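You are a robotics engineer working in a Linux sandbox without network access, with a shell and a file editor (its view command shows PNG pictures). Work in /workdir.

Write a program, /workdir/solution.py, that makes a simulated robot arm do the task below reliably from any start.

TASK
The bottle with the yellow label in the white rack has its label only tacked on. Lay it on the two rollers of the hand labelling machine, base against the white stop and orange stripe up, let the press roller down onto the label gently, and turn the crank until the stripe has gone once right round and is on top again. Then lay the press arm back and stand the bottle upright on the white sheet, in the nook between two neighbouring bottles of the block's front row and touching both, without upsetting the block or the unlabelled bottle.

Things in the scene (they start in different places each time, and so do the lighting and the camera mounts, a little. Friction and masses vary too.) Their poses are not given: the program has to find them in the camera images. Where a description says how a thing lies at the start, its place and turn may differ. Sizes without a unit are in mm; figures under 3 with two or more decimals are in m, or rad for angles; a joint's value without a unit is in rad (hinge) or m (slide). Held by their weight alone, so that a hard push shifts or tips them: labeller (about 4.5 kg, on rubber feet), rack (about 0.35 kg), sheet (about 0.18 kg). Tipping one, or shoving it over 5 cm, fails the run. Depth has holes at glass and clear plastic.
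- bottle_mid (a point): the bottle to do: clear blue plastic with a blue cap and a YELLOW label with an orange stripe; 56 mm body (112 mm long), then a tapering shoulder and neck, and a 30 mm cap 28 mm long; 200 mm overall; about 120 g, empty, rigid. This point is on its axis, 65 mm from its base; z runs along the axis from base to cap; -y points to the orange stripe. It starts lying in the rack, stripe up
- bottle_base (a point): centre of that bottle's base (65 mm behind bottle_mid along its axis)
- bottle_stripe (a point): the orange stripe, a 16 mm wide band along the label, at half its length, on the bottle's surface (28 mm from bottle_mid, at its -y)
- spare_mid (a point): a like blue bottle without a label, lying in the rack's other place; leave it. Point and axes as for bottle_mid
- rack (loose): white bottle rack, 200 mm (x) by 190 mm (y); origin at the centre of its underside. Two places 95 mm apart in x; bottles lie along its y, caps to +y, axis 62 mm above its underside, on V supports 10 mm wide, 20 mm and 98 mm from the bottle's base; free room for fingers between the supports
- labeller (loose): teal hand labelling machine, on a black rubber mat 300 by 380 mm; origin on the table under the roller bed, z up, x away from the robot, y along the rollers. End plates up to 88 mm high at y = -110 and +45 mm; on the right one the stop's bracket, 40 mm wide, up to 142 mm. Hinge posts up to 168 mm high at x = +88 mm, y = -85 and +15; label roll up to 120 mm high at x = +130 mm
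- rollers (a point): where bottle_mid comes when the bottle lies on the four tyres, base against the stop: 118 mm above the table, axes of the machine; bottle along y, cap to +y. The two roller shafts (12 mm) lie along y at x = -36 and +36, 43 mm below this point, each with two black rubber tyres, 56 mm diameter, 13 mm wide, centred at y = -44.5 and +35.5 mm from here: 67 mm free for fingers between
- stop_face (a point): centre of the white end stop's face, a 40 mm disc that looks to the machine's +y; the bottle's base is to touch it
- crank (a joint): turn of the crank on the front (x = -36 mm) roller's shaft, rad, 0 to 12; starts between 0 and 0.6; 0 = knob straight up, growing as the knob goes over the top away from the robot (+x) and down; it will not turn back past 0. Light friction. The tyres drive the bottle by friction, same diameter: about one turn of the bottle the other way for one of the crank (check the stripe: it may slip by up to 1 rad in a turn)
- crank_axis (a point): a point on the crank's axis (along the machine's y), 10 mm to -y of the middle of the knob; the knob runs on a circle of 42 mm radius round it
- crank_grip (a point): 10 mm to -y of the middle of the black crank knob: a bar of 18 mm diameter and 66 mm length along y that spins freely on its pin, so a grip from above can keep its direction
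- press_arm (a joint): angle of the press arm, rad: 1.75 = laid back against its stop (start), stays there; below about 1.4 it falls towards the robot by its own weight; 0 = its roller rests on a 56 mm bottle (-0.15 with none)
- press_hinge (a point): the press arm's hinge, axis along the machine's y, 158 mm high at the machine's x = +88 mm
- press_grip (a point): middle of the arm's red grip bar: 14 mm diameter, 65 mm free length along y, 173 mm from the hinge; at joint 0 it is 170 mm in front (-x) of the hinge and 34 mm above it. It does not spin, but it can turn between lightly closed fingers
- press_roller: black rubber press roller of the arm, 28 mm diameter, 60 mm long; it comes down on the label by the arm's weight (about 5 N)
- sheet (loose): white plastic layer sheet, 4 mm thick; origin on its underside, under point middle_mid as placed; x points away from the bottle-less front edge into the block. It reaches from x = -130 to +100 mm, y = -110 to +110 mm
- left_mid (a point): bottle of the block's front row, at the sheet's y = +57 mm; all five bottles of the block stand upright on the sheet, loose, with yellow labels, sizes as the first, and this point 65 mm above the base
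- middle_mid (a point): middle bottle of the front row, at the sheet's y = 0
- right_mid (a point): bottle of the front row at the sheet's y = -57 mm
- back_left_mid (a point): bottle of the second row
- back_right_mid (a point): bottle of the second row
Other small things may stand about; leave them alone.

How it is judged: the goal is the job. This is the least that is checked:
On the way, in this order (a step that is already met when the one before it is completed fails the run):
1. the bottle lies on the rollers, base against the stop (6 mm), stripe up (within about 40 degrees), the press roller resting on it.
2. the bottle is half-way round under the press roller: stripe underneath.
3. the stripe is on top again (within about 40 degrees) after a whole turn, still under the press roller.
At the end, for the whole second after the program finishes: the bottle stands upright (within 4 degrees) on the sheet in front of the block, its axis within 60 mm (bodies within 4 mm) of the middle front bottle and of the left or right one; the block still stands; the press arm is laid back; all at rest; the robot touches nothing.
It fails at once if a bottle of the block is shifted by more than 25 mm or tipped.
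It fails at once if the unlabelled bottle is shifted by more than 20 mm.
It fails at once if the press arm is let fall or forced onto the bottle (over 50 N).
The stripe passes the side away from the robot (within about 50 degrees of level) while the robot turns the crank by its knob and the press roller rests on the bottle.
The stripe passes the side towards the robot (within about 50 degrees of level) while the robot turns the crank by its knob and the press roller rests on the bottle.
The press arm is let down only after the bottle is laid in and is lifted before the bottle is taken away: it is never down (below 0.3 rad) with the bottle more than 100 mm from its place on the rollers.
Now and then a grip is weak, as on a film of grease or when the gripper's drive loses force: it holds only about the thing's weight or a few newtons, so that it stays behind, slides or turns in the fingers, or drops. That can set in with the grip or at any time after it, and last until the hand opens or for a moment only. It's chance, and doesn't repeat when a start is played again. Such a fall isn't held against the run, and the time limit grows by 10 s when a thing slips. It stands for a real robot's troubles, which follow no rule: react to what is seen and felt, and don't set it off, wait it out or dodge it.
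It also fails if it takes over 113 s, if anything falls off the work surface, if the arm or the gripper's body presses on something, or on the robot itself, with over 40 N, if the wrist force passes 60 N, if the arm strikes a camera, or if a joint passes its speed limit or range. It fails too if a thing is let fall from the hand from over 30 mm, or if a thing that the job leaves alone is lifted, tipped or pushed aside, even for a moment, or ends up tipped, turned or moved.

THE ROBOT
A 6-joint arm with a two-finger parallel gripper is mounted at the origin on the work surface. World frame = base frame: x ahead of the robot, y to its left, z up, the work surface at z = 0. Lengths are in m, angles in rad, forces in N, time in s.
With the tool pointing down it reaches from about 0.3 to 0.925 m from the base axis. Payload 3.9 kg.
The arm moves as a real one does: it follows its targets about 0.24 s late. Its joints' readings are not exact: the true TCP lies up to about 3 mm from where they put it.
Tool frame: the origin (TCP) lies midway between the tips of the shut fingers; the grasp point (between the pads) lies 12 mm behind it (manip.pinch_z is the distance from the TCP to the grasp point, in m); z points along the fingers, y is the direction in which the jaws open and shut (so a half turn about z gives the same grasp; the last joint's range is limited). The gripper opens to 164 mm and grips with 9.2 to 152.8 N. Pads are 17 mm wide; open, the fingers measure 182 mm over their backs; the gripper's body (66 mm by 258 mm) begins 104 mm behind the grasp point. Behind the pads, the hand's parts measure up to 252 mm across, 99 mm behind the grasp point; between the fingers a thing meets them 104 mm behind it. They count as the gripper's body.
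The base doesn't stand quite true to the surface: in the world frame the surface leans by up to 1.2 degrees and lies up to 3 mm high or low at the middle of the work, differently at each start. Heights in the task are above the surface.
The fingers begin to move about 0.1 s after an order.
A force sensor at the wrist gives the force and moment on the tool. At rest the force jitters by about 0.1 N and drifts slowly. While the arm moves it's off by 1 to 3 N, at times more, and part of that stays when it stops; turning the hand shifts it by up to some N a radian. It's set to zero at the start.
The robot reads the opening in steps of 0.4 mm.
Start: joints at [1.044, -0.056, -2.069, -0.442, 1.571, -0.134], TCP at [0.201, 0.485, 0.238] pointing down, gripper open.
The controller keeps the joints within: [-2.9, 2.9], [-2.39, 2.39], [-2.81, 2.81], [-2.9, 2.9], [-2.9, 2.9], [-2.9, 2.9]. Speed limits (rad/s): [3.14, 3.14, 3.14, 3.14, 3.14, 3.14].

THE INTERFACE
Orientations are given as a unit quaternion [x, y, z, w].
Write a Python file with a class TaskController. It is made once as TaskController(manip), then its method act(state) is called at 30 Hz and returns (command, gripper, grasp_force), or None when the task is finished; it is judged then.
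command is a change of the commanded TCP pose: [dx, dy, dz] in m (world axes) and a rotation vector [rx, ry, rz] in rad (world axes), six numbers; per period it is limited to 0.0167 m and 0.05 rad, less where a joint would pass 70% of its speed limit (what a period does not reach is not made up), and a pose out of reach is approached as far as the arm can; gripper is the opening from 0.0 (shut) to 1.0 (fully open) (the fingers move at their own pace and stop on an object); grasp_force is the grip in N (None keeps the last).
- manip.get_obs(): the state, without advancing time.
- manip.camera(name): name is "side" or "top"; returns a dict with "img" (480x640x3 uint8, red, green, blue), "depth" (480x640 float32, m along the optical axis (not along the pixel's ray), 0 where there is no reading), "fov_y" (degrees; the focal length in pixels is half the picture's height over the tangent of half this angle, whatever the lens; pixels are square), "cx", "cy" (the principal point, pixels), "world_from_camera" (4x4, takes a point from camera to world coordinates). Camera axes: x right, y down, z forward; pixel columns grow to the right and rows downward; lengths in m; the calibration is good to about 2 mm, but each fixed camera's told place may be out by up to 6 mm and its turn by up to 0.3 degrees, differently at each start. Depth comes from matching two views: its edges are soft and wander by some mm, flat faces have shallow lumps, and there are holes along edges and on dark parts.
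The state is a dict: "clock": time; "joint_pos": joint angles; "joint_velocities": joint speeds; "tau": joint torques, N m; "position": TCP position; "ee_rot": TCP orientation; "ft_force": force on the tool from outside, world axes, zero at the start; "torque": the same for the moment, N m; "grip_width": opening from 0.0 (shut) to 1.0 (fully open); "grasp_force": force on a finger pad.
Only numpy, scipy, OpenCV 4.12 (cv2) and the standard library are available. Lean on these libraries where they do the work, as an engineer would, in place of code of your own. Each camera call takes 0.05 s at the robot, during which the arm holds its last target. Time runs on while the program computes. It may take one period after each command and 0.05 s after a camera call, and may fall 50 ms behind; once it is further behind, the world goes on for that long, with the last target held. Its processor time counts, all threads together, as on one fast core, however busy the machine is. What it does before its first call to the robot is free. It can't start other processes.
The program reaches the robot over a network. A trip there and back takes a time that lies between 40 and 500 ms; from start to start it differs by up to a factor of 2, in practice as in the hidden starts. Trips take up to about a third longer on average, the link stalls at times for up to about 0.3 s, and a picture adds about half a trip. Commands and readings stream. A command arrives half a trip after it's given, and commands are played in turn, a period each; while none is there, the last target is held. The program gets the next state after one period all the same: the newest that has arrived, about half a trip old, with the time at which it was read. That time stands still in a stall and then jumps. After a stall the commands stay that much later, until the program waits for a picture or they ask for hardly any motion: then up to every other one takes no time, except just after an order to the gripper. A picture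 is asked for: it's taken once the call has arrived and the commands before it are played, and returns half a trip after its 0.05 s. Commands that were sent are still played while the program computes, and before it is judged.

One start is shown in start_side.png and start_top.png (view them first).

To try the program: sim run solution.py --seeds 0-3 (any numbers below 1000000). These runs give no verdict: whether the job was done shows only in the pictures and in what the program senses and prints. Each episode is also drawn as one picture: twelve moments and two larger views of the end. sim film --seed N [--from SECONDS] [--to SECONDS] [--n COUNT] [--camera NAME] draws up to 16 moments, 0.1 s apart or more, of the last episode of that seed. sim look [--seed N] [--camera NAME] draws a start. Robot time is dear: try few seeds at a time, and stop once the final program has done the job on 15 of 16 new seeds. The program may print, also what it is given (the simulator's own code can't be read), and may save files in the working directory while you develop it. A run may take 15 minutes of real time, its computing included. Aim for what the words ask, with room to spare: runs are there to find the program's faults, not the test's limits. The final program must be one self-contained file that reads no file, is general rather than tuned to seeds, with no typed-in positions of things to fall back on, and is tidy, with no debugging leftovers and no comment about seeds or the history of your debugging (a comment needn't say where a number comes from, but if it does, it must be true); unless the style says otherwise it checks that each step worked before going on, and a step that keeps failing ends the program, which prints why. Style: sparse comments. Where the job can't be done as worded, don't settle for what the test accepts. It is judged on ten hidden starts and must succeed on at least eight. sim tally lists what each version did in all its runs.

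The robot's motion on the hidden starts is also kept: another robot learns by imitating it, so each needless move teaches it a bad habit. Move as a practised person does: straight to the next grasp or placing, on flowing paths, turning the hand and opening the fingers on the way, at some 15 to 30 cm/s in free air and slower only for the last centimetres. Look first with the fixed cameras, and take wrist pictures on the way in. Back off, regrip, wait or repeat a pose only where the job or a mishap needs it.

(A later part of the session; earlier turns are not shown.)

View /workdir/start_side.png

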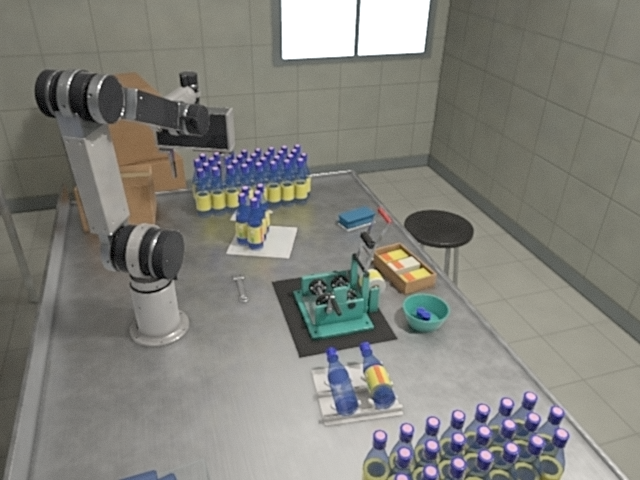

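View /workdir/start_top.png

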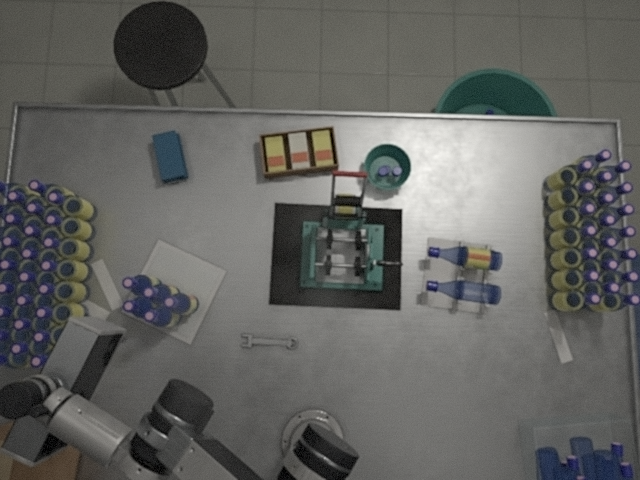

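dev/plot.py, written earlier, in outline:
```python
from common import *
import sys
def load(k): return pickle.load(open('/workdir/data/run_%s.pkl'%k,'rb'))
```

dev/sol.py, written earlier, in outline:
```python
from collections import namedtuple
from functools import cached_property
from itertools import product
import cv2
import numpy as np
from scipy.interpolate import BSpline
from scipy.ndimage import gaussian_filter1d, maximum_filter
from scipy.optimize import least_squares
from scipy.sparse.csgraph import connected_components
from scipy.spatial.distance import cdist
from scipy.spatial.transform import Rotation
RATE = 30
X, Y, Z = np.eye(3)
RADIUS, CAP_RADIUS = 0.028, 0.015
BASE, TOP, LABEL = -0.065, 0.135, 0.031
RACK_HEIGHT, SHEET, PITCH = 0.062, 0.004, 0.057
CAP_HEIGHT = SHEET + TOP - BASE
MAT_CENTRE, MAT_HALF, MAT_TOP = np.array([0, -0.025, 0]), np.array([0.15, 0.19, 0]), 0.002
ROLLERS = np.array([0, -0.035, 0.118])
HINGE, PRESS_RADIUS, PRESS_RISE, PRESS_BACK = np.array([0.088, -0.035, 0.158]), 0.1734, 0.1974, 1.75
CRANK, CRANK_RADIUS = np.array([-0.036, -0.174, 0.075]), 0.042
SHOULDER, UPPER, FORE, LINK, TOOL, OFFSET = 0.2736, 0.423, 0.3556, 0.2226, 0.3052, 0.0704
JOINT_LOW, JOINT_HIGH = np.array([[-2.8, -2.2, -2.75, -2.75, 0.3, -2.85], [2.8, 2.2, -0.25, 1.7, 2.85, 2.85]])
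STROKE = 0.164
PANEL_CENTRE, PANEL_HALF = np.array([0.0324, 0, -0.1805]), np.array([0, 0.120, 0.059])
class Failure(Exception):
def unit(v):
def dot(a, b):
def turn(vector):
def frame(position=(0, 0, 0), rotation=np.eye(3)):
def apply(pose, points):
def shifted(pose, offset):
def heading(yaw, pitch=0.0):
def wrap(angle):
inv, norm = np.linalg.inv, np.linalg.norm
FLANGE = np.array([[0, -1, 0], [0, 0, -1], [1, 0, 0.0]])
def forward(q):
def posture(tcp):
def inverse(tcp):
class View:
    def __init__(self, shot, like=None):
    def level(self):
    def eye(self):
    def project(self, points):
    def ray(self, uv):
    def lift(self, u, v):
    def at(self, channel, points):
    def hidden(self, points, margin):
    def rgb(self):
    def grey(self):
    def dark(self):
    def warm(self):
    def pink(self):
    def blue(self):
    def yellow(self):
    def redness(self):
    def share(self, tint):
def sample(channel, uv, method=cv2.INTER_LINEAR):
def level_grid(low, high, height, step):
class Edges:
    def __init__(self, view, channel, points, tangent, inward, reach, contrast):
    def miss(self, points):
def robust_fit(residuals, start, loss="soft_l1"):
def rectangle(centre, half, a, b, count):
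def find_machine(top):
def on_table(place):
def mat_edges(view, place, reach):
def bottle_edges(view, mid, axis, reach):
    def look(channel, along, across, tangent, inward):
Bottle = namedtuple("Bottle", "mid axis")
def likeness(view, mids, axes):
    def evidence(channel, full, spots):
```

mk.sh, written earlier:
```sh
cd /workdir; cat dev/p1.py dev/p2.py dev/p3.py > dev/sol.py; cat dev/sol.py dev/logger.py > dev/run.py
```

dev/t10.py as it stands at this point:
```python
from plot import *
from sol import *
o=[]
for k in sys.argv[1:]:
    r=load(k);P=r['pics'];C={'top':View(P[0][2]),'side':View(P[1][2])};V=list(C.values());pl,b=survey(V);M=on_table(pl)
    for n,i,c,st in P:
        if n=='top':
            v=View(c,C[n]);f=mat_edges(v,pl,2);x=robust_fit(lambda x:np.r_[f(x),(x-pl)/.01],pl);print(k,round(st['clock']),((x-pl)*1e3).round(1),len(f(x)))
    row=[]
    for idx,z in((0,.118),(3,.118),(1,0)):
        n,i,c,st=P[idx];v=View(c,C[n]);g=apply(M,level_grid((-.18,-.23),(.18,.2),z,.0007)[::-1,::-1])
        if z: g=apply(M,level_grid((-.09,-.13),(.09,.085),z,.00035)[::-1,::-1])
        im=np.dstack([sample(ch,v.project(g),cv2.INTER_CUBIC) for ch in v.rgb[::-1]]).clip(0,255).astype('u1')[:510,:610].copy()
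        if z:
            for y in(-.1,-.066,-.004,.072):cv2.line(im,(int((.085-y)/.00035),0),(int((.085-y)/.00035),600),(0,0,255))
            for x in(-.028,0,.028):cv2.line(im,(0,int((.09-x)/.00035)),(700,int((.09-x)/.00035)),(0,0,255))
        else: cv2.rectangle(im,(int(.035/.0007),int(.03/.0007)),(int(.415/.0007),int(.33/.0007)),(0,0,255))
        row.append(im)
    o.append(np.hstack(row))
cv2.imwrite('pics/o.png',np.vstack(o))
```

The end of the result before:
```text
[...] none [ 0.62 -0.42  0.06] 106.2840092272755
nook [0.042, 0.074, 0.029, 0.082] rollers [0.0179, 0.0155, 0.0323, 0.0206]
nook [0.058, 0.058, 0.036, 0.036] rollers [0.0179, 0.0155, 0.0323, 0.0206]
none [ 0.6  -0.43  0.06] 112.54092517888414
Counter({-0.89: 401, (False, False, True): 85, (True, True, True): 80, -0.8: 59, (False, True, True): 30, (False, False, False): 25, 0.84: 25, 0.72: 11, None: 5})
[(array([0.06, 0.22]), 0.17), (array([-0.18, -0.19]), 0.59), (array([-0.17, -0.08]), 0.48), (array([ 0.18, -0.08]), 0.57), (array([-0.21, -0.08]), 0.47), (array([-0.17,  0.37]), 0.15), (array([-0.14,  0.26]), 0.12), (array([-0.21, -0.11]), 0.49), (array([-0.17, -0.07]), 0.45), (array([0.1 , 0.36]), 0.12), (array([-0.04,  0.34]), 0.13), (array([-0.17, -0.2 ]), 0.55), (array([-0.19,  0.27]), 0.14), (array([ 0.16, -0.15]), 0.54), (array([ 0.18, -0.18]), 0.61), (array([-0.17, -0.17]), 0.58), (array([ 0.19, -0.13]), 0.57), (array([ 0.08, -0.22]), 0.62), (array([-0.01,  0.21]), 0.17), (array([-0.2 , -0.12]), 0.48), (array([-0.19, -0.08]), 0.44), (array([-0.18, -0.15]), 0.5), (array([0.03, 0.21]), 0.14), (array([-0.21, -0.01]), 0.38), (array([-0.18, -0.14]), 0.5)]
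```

```bash
cd /workdir; cat >> dev/logger.py <<'E'

import glob as _gl, json as _js
_Logged = TaskController
class TaskController(_Logged):
    def __init__(s, manip):
        _Logged.__init__(s, manip); s._f = []
        for f in sorted(_gl.glob('/workdir/data/fault_*.json')):
            try: _os.rename(f, f + '.used')
            except OSError: continue
            s._f = _js.load(open(f + '.used')); print('FAULT', s._f); break
        s._n, s._left = 0, 0
    def act(s, state):
        out = _Logged.act(s, state)
        if out is None or not s._log: return out
        if s._f and s._f[0][0] in s._log[-1]['step'] and s.gauge:
            s._n += 1
            if s._n > s._f[0][1] * 30:
                _, _, s._left, by = s._f.pop(0); s._n = 0; s._w = (s.width + by) / STROKE; print('inject at', round(state['clock'], 1), apply(inv(s.machine), s.hand[:3, 3]))
        if s._left > 0:
            s._left -= 1; return out[0], s._w, out[2]
        return out
E
sh dev/mk.sh; cat > dev/faults.py <<'E'
import sys,json,glob,os
for f in glob.glob('/workdir/data/fault_*'): os.remove(f)
for i,a in enumerate(sys.argv[1:]): json.dump(eval(a),open('/workdir/data/fault_%02d.json'%i,'w'))
E
python3 dev/faults.py "[['load/travel',1.5,8,.004]]" "[['stand/travel',2.3,8,.004]]" "[['lower_press/swing',2.0,10,.004],['turn_crank/swing',1.8,12,.03]]" "[['load/travel',.5,8,.004],['raise_press/swing',1.2,10,.004]]"; sim run dev/run.py --seeds 4-7
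```

```text
seed 4: ran (61.88 s, 2.57 s of it while the program computed)
  peaks (forces smoothed over 0.04 s; joint_speed as a share of its limit): {'wrist_N': 16.63, 'joint_speed': 0.25}
  printed:
    FAULT [['load/travel', 0.5, 8, 0.004], ['raise_press/swing', 1.2, 10, 0.004]]
    pick: seen [-0.573  0.521 -0.   ] like [0.96] hand [-1.956  0.03   1.34 ]
    inject at 9.2 [-0.111 -0.377  0.062]
    load: the grip slipped
    pick: seen [  2.479 -14.214   0.   ] like [0.96] hand [ 0.314  0.294 -0.071]
    laid [-0.21  -0.037 -0.   ] [-0.012  1.    -0.   ] like [0.86] hand [-1.541 -1.684  1.418]
    stripe -2.783181887818712e-18
    touch True [-0.001  0.    -0.002]
    press 1.6653345369377348e-16
    stripe 0.0 crank 6.823185307179586 axial [-0.736 -1.779 -0.   ]
    push -10.032339136643916
    inject at 43.2 [-0.072 -0.035  0.221]
    press 1.7400000000000018
    pick: seen [-0.17  -0.029 -0.   ] like [0.693] hand [ 0.162  1.381 -0.033]
    cap off [array([ 2.104, -1.62 ,  0.   ])] hand [ 0.003 -0.355 -0.304]
    touch True [-0.015  0.009  0.4  ]
    gaps [0.053 0.063] moved [1.398 2.251 0.153] 6
    done
    log 1422967
seed 5: ran (20.52 s, 1.82 s of it while the program computed)
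  peaks (forces smoothed over 0.04 s; joint_speed as a share of its limit): {'wrist_N': 2.84, 'joint_speed': 0.24}
  printed:
    FAULT [['load/travel', 1.5, 8, 0.004]]
    pick: seen [ 1.31  -0.668 -0.   ] like [0.959] hand [-2.073 -1.936  1.871]
    inject at 10.7 [-0.024 -0.339  0.145]
    load: the grip slipped
    stopped: there is no clear way for the arm
    log 1426878
seed 6: ran (61.84 s, 1.43 s of it while the program computed)
  peaks (forces smoothed over 0.04 s; joint_speed as a share of its limit): {'wrist_N': 24.18, 'joint_speed': 0.36}
  printed:
    FAULT [['lower_press/swing', 2.0, 10, 0.004], ['turn_crank/swing', 1.8, 12, 0.03]]
    pick: seen [-0.693  0.082 -0.   ] like [0.953] hand [ 2.105 -1.66   2.716]
    laid [-0.415  0.216 -0.   ] [-0.013  1.    -0.   ] like [0.96] hand [-1.84  -0.812  2.162]
    stripe 0.05235987755982989
    inject at 19.0 [-0.014 -0.035  0.297]
    touch True [0.    0.    0.004]
    press 1.6653345369377348e-16
    inject at 25.9 [-0.    -0.174  0.05 ]
    turn_crank: the grip slipped
    stripe 0.0 crank 6.615545184739417 axial [-0.941  0.003 -0.   ]
    push 6.116643742123489
    press 1.7400000000000018
    pick: seen [-0.1   -0.287 -0.   ] like [0.685] hand [-0.835  0.646  0.359]
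    cap off [array([ 0.44 , -1.211,  0.   ])] hand [ 0.029 -0.527 -0.507]
    touch False [-0.036 -0.02  -1.976]
    gaps [-0.414 -0.07 ] moved [1.396 0.1   0.073] 6
    done
    log 1397034
seed 7: ran (79.26 s, 3.04 s of it while the program computed)
  peaks (forces smoothed over 0.04 s; joint_speed as a share of its limit): {'wrist_N': 24.65, 'joint_speed': 0.41}
  printed:
    FAULT [['stand/travel', 2.3, 8, 0.004]]
    pick: seen [ 0.581 -0.031 -0.   ] like [0.999] hand [0.751 0.46  1.835]
    laid [2.231 0.361 0.   ] [0.012 1.    0.   ] like [0.96] hand [-1.412 -2.029  1.302]
    stripe 0.07853981633974483
    touch True [0.001 0.    0.003]
    press 1.6653345369377348e-16
    stripe 0.0 crank 6.501725123519331 axial [1.587 0.787 0.   ]
    push 13.73895035136357
    press 1.7500000000000018
    pick: seen [-0.301 -0.495  0.   ] like [0.674] hand [0.034 0.093 0.38 ]
    inject at 44.3 [-0.013  0.108  0.183]
    stand: the grip slipped
    pick: seen [-1.359 -1.373 -0.   ] like [0.226] hand [ 0.026 -0.12   0.251]
    cap off [array([ 2.944, -2.47 ,  0.   ])] hand [-0.043 -0.073 -0.427]
    touch False [-0.012 -0.009 -2.261]
    gaps [3.982 7.079] moved [0.045 0.048 0.113] 6
    stand: the bottle does not stand against its neighbours
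    cap off [array([0.305, 0.3  , 0.   ])] hand [-0.177  0.093 -0.093]
    touch True [-0.012 -0.01  -0.201]
    gaps [-0.062  0.122] moved [0.724 0.259 0.067] 6
    done
    log 1404124
seed 4 drawn, picture: /workdir/pics/film_24_4.png
seed 5 drawn, picture: /workdir/pics/film_24_5.png
seed 6 drawn, picture: /workdir/pics/film_24_6.png
seed 7 drawn, picture: /workdir/pics/film_24_7.png
4 run
```

```bash
cd /workdir; sim film --seed 5 --from 10 --to 20.4 --n 12 --camera top;  sim film --seed 7 --from 44 --to 70 --n 16 --camera side; python3 dev/plot.py 1422967
```

View /workdir/pics/film_24_5.png

View /workdir/pics/plot.png

```text
picture: /workdir/pics/part_1_5.png
picture: /workdir/pics/part_2_7.png
```

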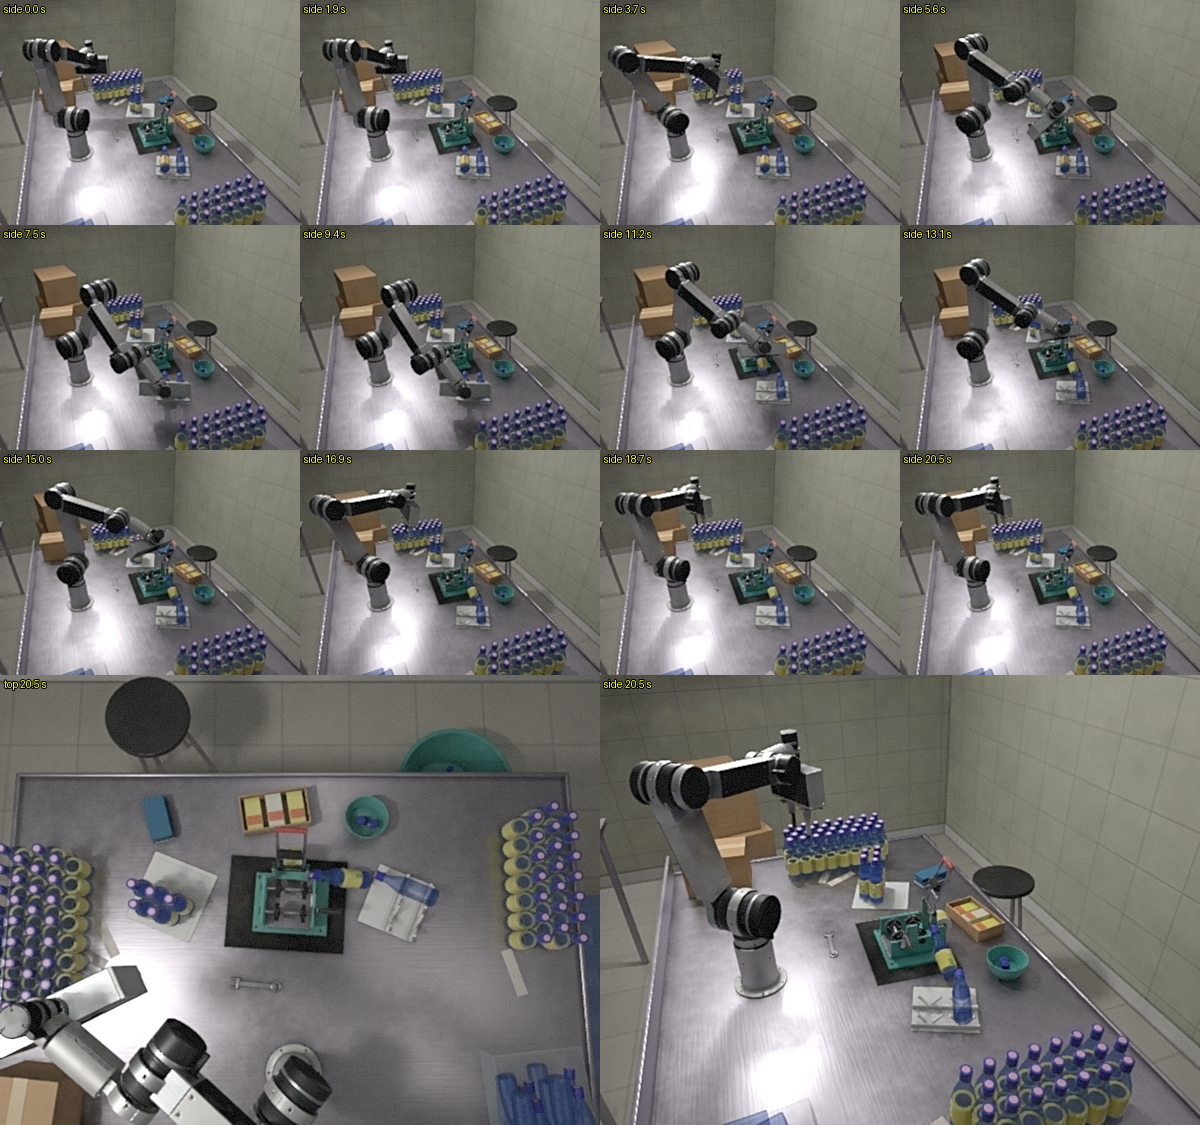

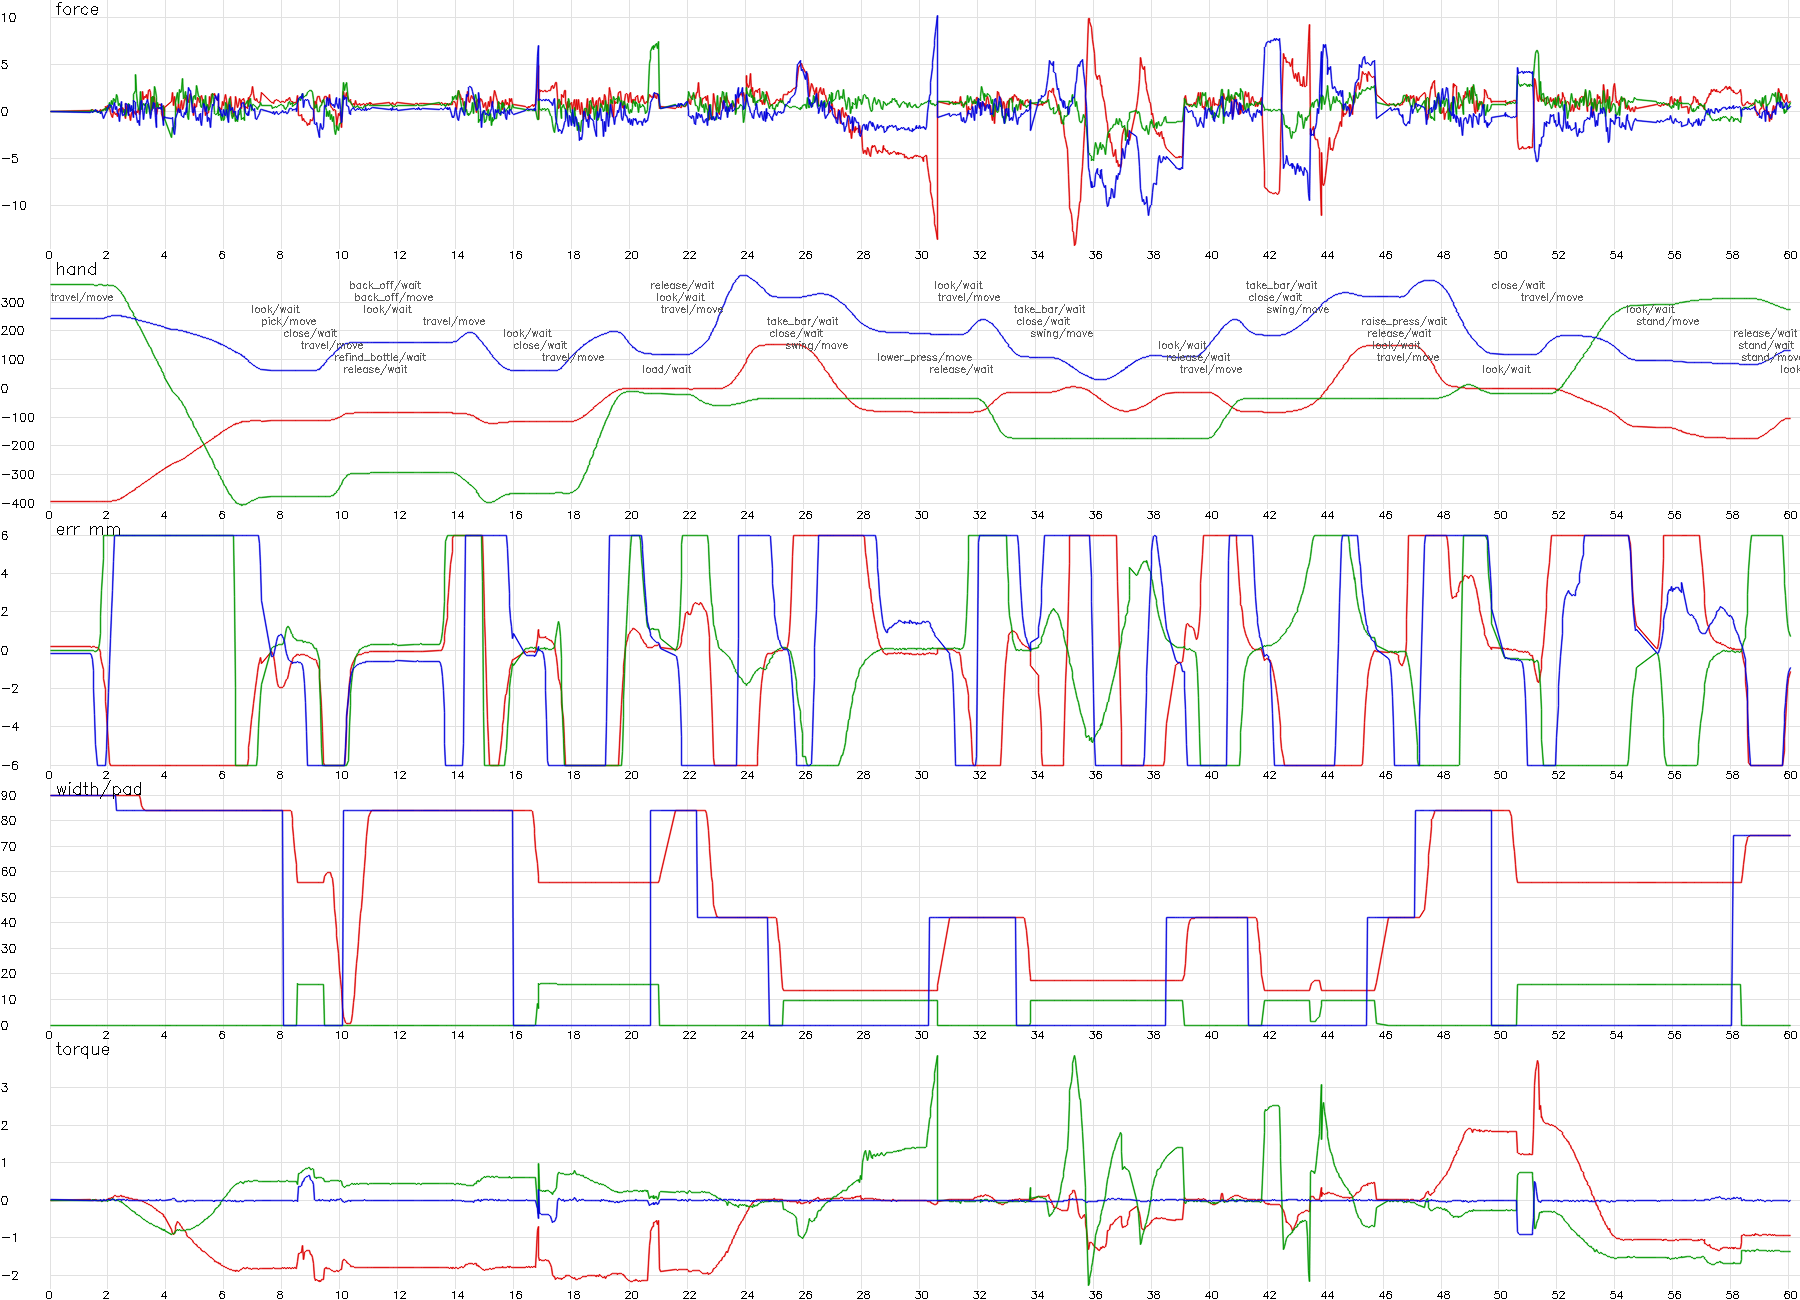

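```bash
cd /workdir; cat > dev/rep.py <<'E'
from plot import *
from sol import *
np.set_printoptions(precision=3,legacy='1.25')
def replay(k,upto=None):
    r=load(k);P=r['pics']
    class M:
        pinch_z=.0115
        def camera(s,n): return P[n=='side'][2]
    c=TaskController(M());c.state=r['log'][0];c.set_up();V=[]
    for n,i,s,st in P[2:upto]:
        v=View(s,c.cameras[n]);c.arm.sight([v],[st['joint_pos']]);V.append((n,v,st));c.state=st
    c.target=forward(c.state['joint_pos']);c.opening=c.width
    return c,V
def draw(v,b,half=70):
    u=v.project(b.mid).round();im=cv2.resize(cv2.getRectSubPix(v.image,(2*half+1,2*half+1),tuple(u))[...,::-1],None,fx=3,fy=3,interpolation=cv2.INTER_CUBIC)
    side=unit(np.cross(b.axis,v.eye-b.mid));O=[(-65,28),(47,28),(107,13),(107,15),(135,15)];O=O+[(s,-t) for s,t in O[::-1]]
    cv2.polylines(im,[((v.project(np.array([b.mid+s*b.axis/1e3+t*side/1e3 for s,t in O]))-u+half+.5)*3).astype('i4')],True,(0,0,255));return im
E
cat > dev/t14.py <<'E'
from rep import *
o=[]
for k,t0,t1 in(('1426878',11,99),('1422967',10,17),('1404124',44,58)):
    c,V=replay(k)
    for n,v,st in V:
        if n=='top' and t0<st['clock']<t1:
            b=c.spot(v);print(k,st['clock'],b,find_loose_bottle(v,c.standing))
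            if b: o.append(draw(v,b))
            else: o.append(draw(v,Bottle(c.arm.hand(st['joint_pos'])[:3,3],Y))//2)
    if k=='1426878':
        for ch in((c.rollers,FROM_BASE+FROM_CAP),(None,STOPGAPS+FROM_BASE+FROM_CAP)):
            r=c.choose_grasp(b,*ch);print(r and (r[1],c.clearance([r[0]@r[1]]).round(3),inverse(r[0]@r[1])))
o+=[o[0]*0]*(-len(o)%4);cv2.imwrite('pics/o.png',np.vstack([np.hstack(o[i:i+4]) for i in range(0,len(o),4)]))
E
OPENBLAS_NUM_THREADS=1 python3 dev/t14.py
```

View /workdir/pics/o.png

View /workdir/pics/part_2_7.png

```text
1426878 13.025 None None
1426878 17.925 Bottle(mid=array([ 0.594, -0.175,  0.048]), axis=array([0.046, 0.907, 0.418])) Bottle(mid=array([ 0.588, -0.184,  0.048]), axis=array([0.076, 0.905, 0.418]))
1426878 18.7417 Bottle(mid=array([ 0.594, -0.175,  0.05 ]), axis=array([0.022, 0.913, 0.407])) Bottle(mid=array([ 0.588, -0.183,  0.05 ]), axis=array([0.072, 0.91 , 0.408]))
(array([[ 0.659, -0.   , -0.752,  0.   ],
       [ 0.   , -1.   , -0.   ,  0.   ],
       [-0.752, -0.   , -0.659,  0.015],
       [ 0.   ,  0.   ,  0.   ,  1.   ]]), array([[0.033, 0.043, 0.036, 0.033, 0.04 , 0.027, 0.035, 0.041, 0.029, 0.036, 0.042, 0.031, 0.035, 0.051, 0.045, 0.026, 0.056, 0.069, 0.026, 0.056, 0.089, 0.045, 0.038,
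        0.021, 0.021, 0.091, 0.087, 0.036, 0.036, 0.006, 0.007, 0.012, 0.011, 0.011, 0.043, 0.068, 0.061, 0.061, 0.125, 0.152, 0.151, 0.155, 0.51 , 0.333, 0.122, 0.316,
        0.199, 0.303]]), array([-0.237,  0.5  , -2.138, -1.133,  1.277,  1.348]))
(array([[ 0.  , -0.  , -1.  ,  0.  ],
       [ 0.  , -1.  , -0.  ,  0.  ],
       [-1.  , -0.  , -0.  ,  0.01],
       [ 0.  ,  0.  ,  0.  ,  1.  ]]), array([[0.074, 0.101, 0.133, 0.066, 0.095, 0.128, 0.061, 0.092, 0.128, 0.057, 0.091, 0.128, 0.055, 0.091, 0.128, 0.049, 0.086, 0.125, 0.051, 0.087, 0.126, 0.117, 0.105,
        0.043, 0.044, 0.079, 0.06 , 0.047, 0.047, 0.166, 0.221, 0.013, 0.022, 0.028, 0.041, 0.065, 0.058, 0.187, 0.189, 0.193, 0.207, 0.233, 0.447, 0.336, 0.165, 0.422,
        0.181, 0.373]]), array([-0.564,  0.491, -1.916, -0.61 ,  1.928,  0.99 ]))
1422967 11.4417 Bottle(mid=array([ 0.38 , -0.275,  0.062]), axis=array([0.307, 0.952, 0.   ])) Bottle(mid=array([ 0.384, -0.276,  0.068]), axis=array([ 0.303,  0.95 , -0.077]))
1422967 12.2583 Bottle(mid=array([ 0.375, -0.274,  0.062]), axis=array([0.353, 0.936, 0.   ])) Bottle(mid=array([ 0.384, -0.276,  0.068]), axis=array([ 0.297,  0.951, -0.084]))
1422967 13.125 Bottle(mid=array([ 0.377, -0.276,  0.062]), axis=array([0.331, 0.943, 0.   ])) Bottle(mid=array([ 0.384, -0.277,  0.068]), axis=array([ 0.303,  0.951, -0.062]))
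1422967 16.3 Bottle(mid=array([ 0.381, -0.29 ,  0.062]), axis=array([0.308, 0.952, 0.   ])) Bottle(mid=array([ 0.379, -0.291,  0.066]), axis=array([ 0.297,  0.952, -0.07 ]))
1404124 47.3917 None None
1404124 51.1417 Bottle(mid=array([0.485, 0.306, 0.052]), axis=array([-0.589,  0.599,  0.542])) Bottle(mid=array([0.486, 0.291, 0.052]), axis=array([-0.564,  0.622,  0.542]))
1404124 51.8833 Bottle(mid=array([0.486, 0.308, 0.05 ]), axis=array([-0.59 ,  0.574,  0.567])) Bottle(mid=array([0.487, 0.292, 0.05 ]), axis=array([-0.554,  0.609,  0.568]))
1404124 56.375 None None
```

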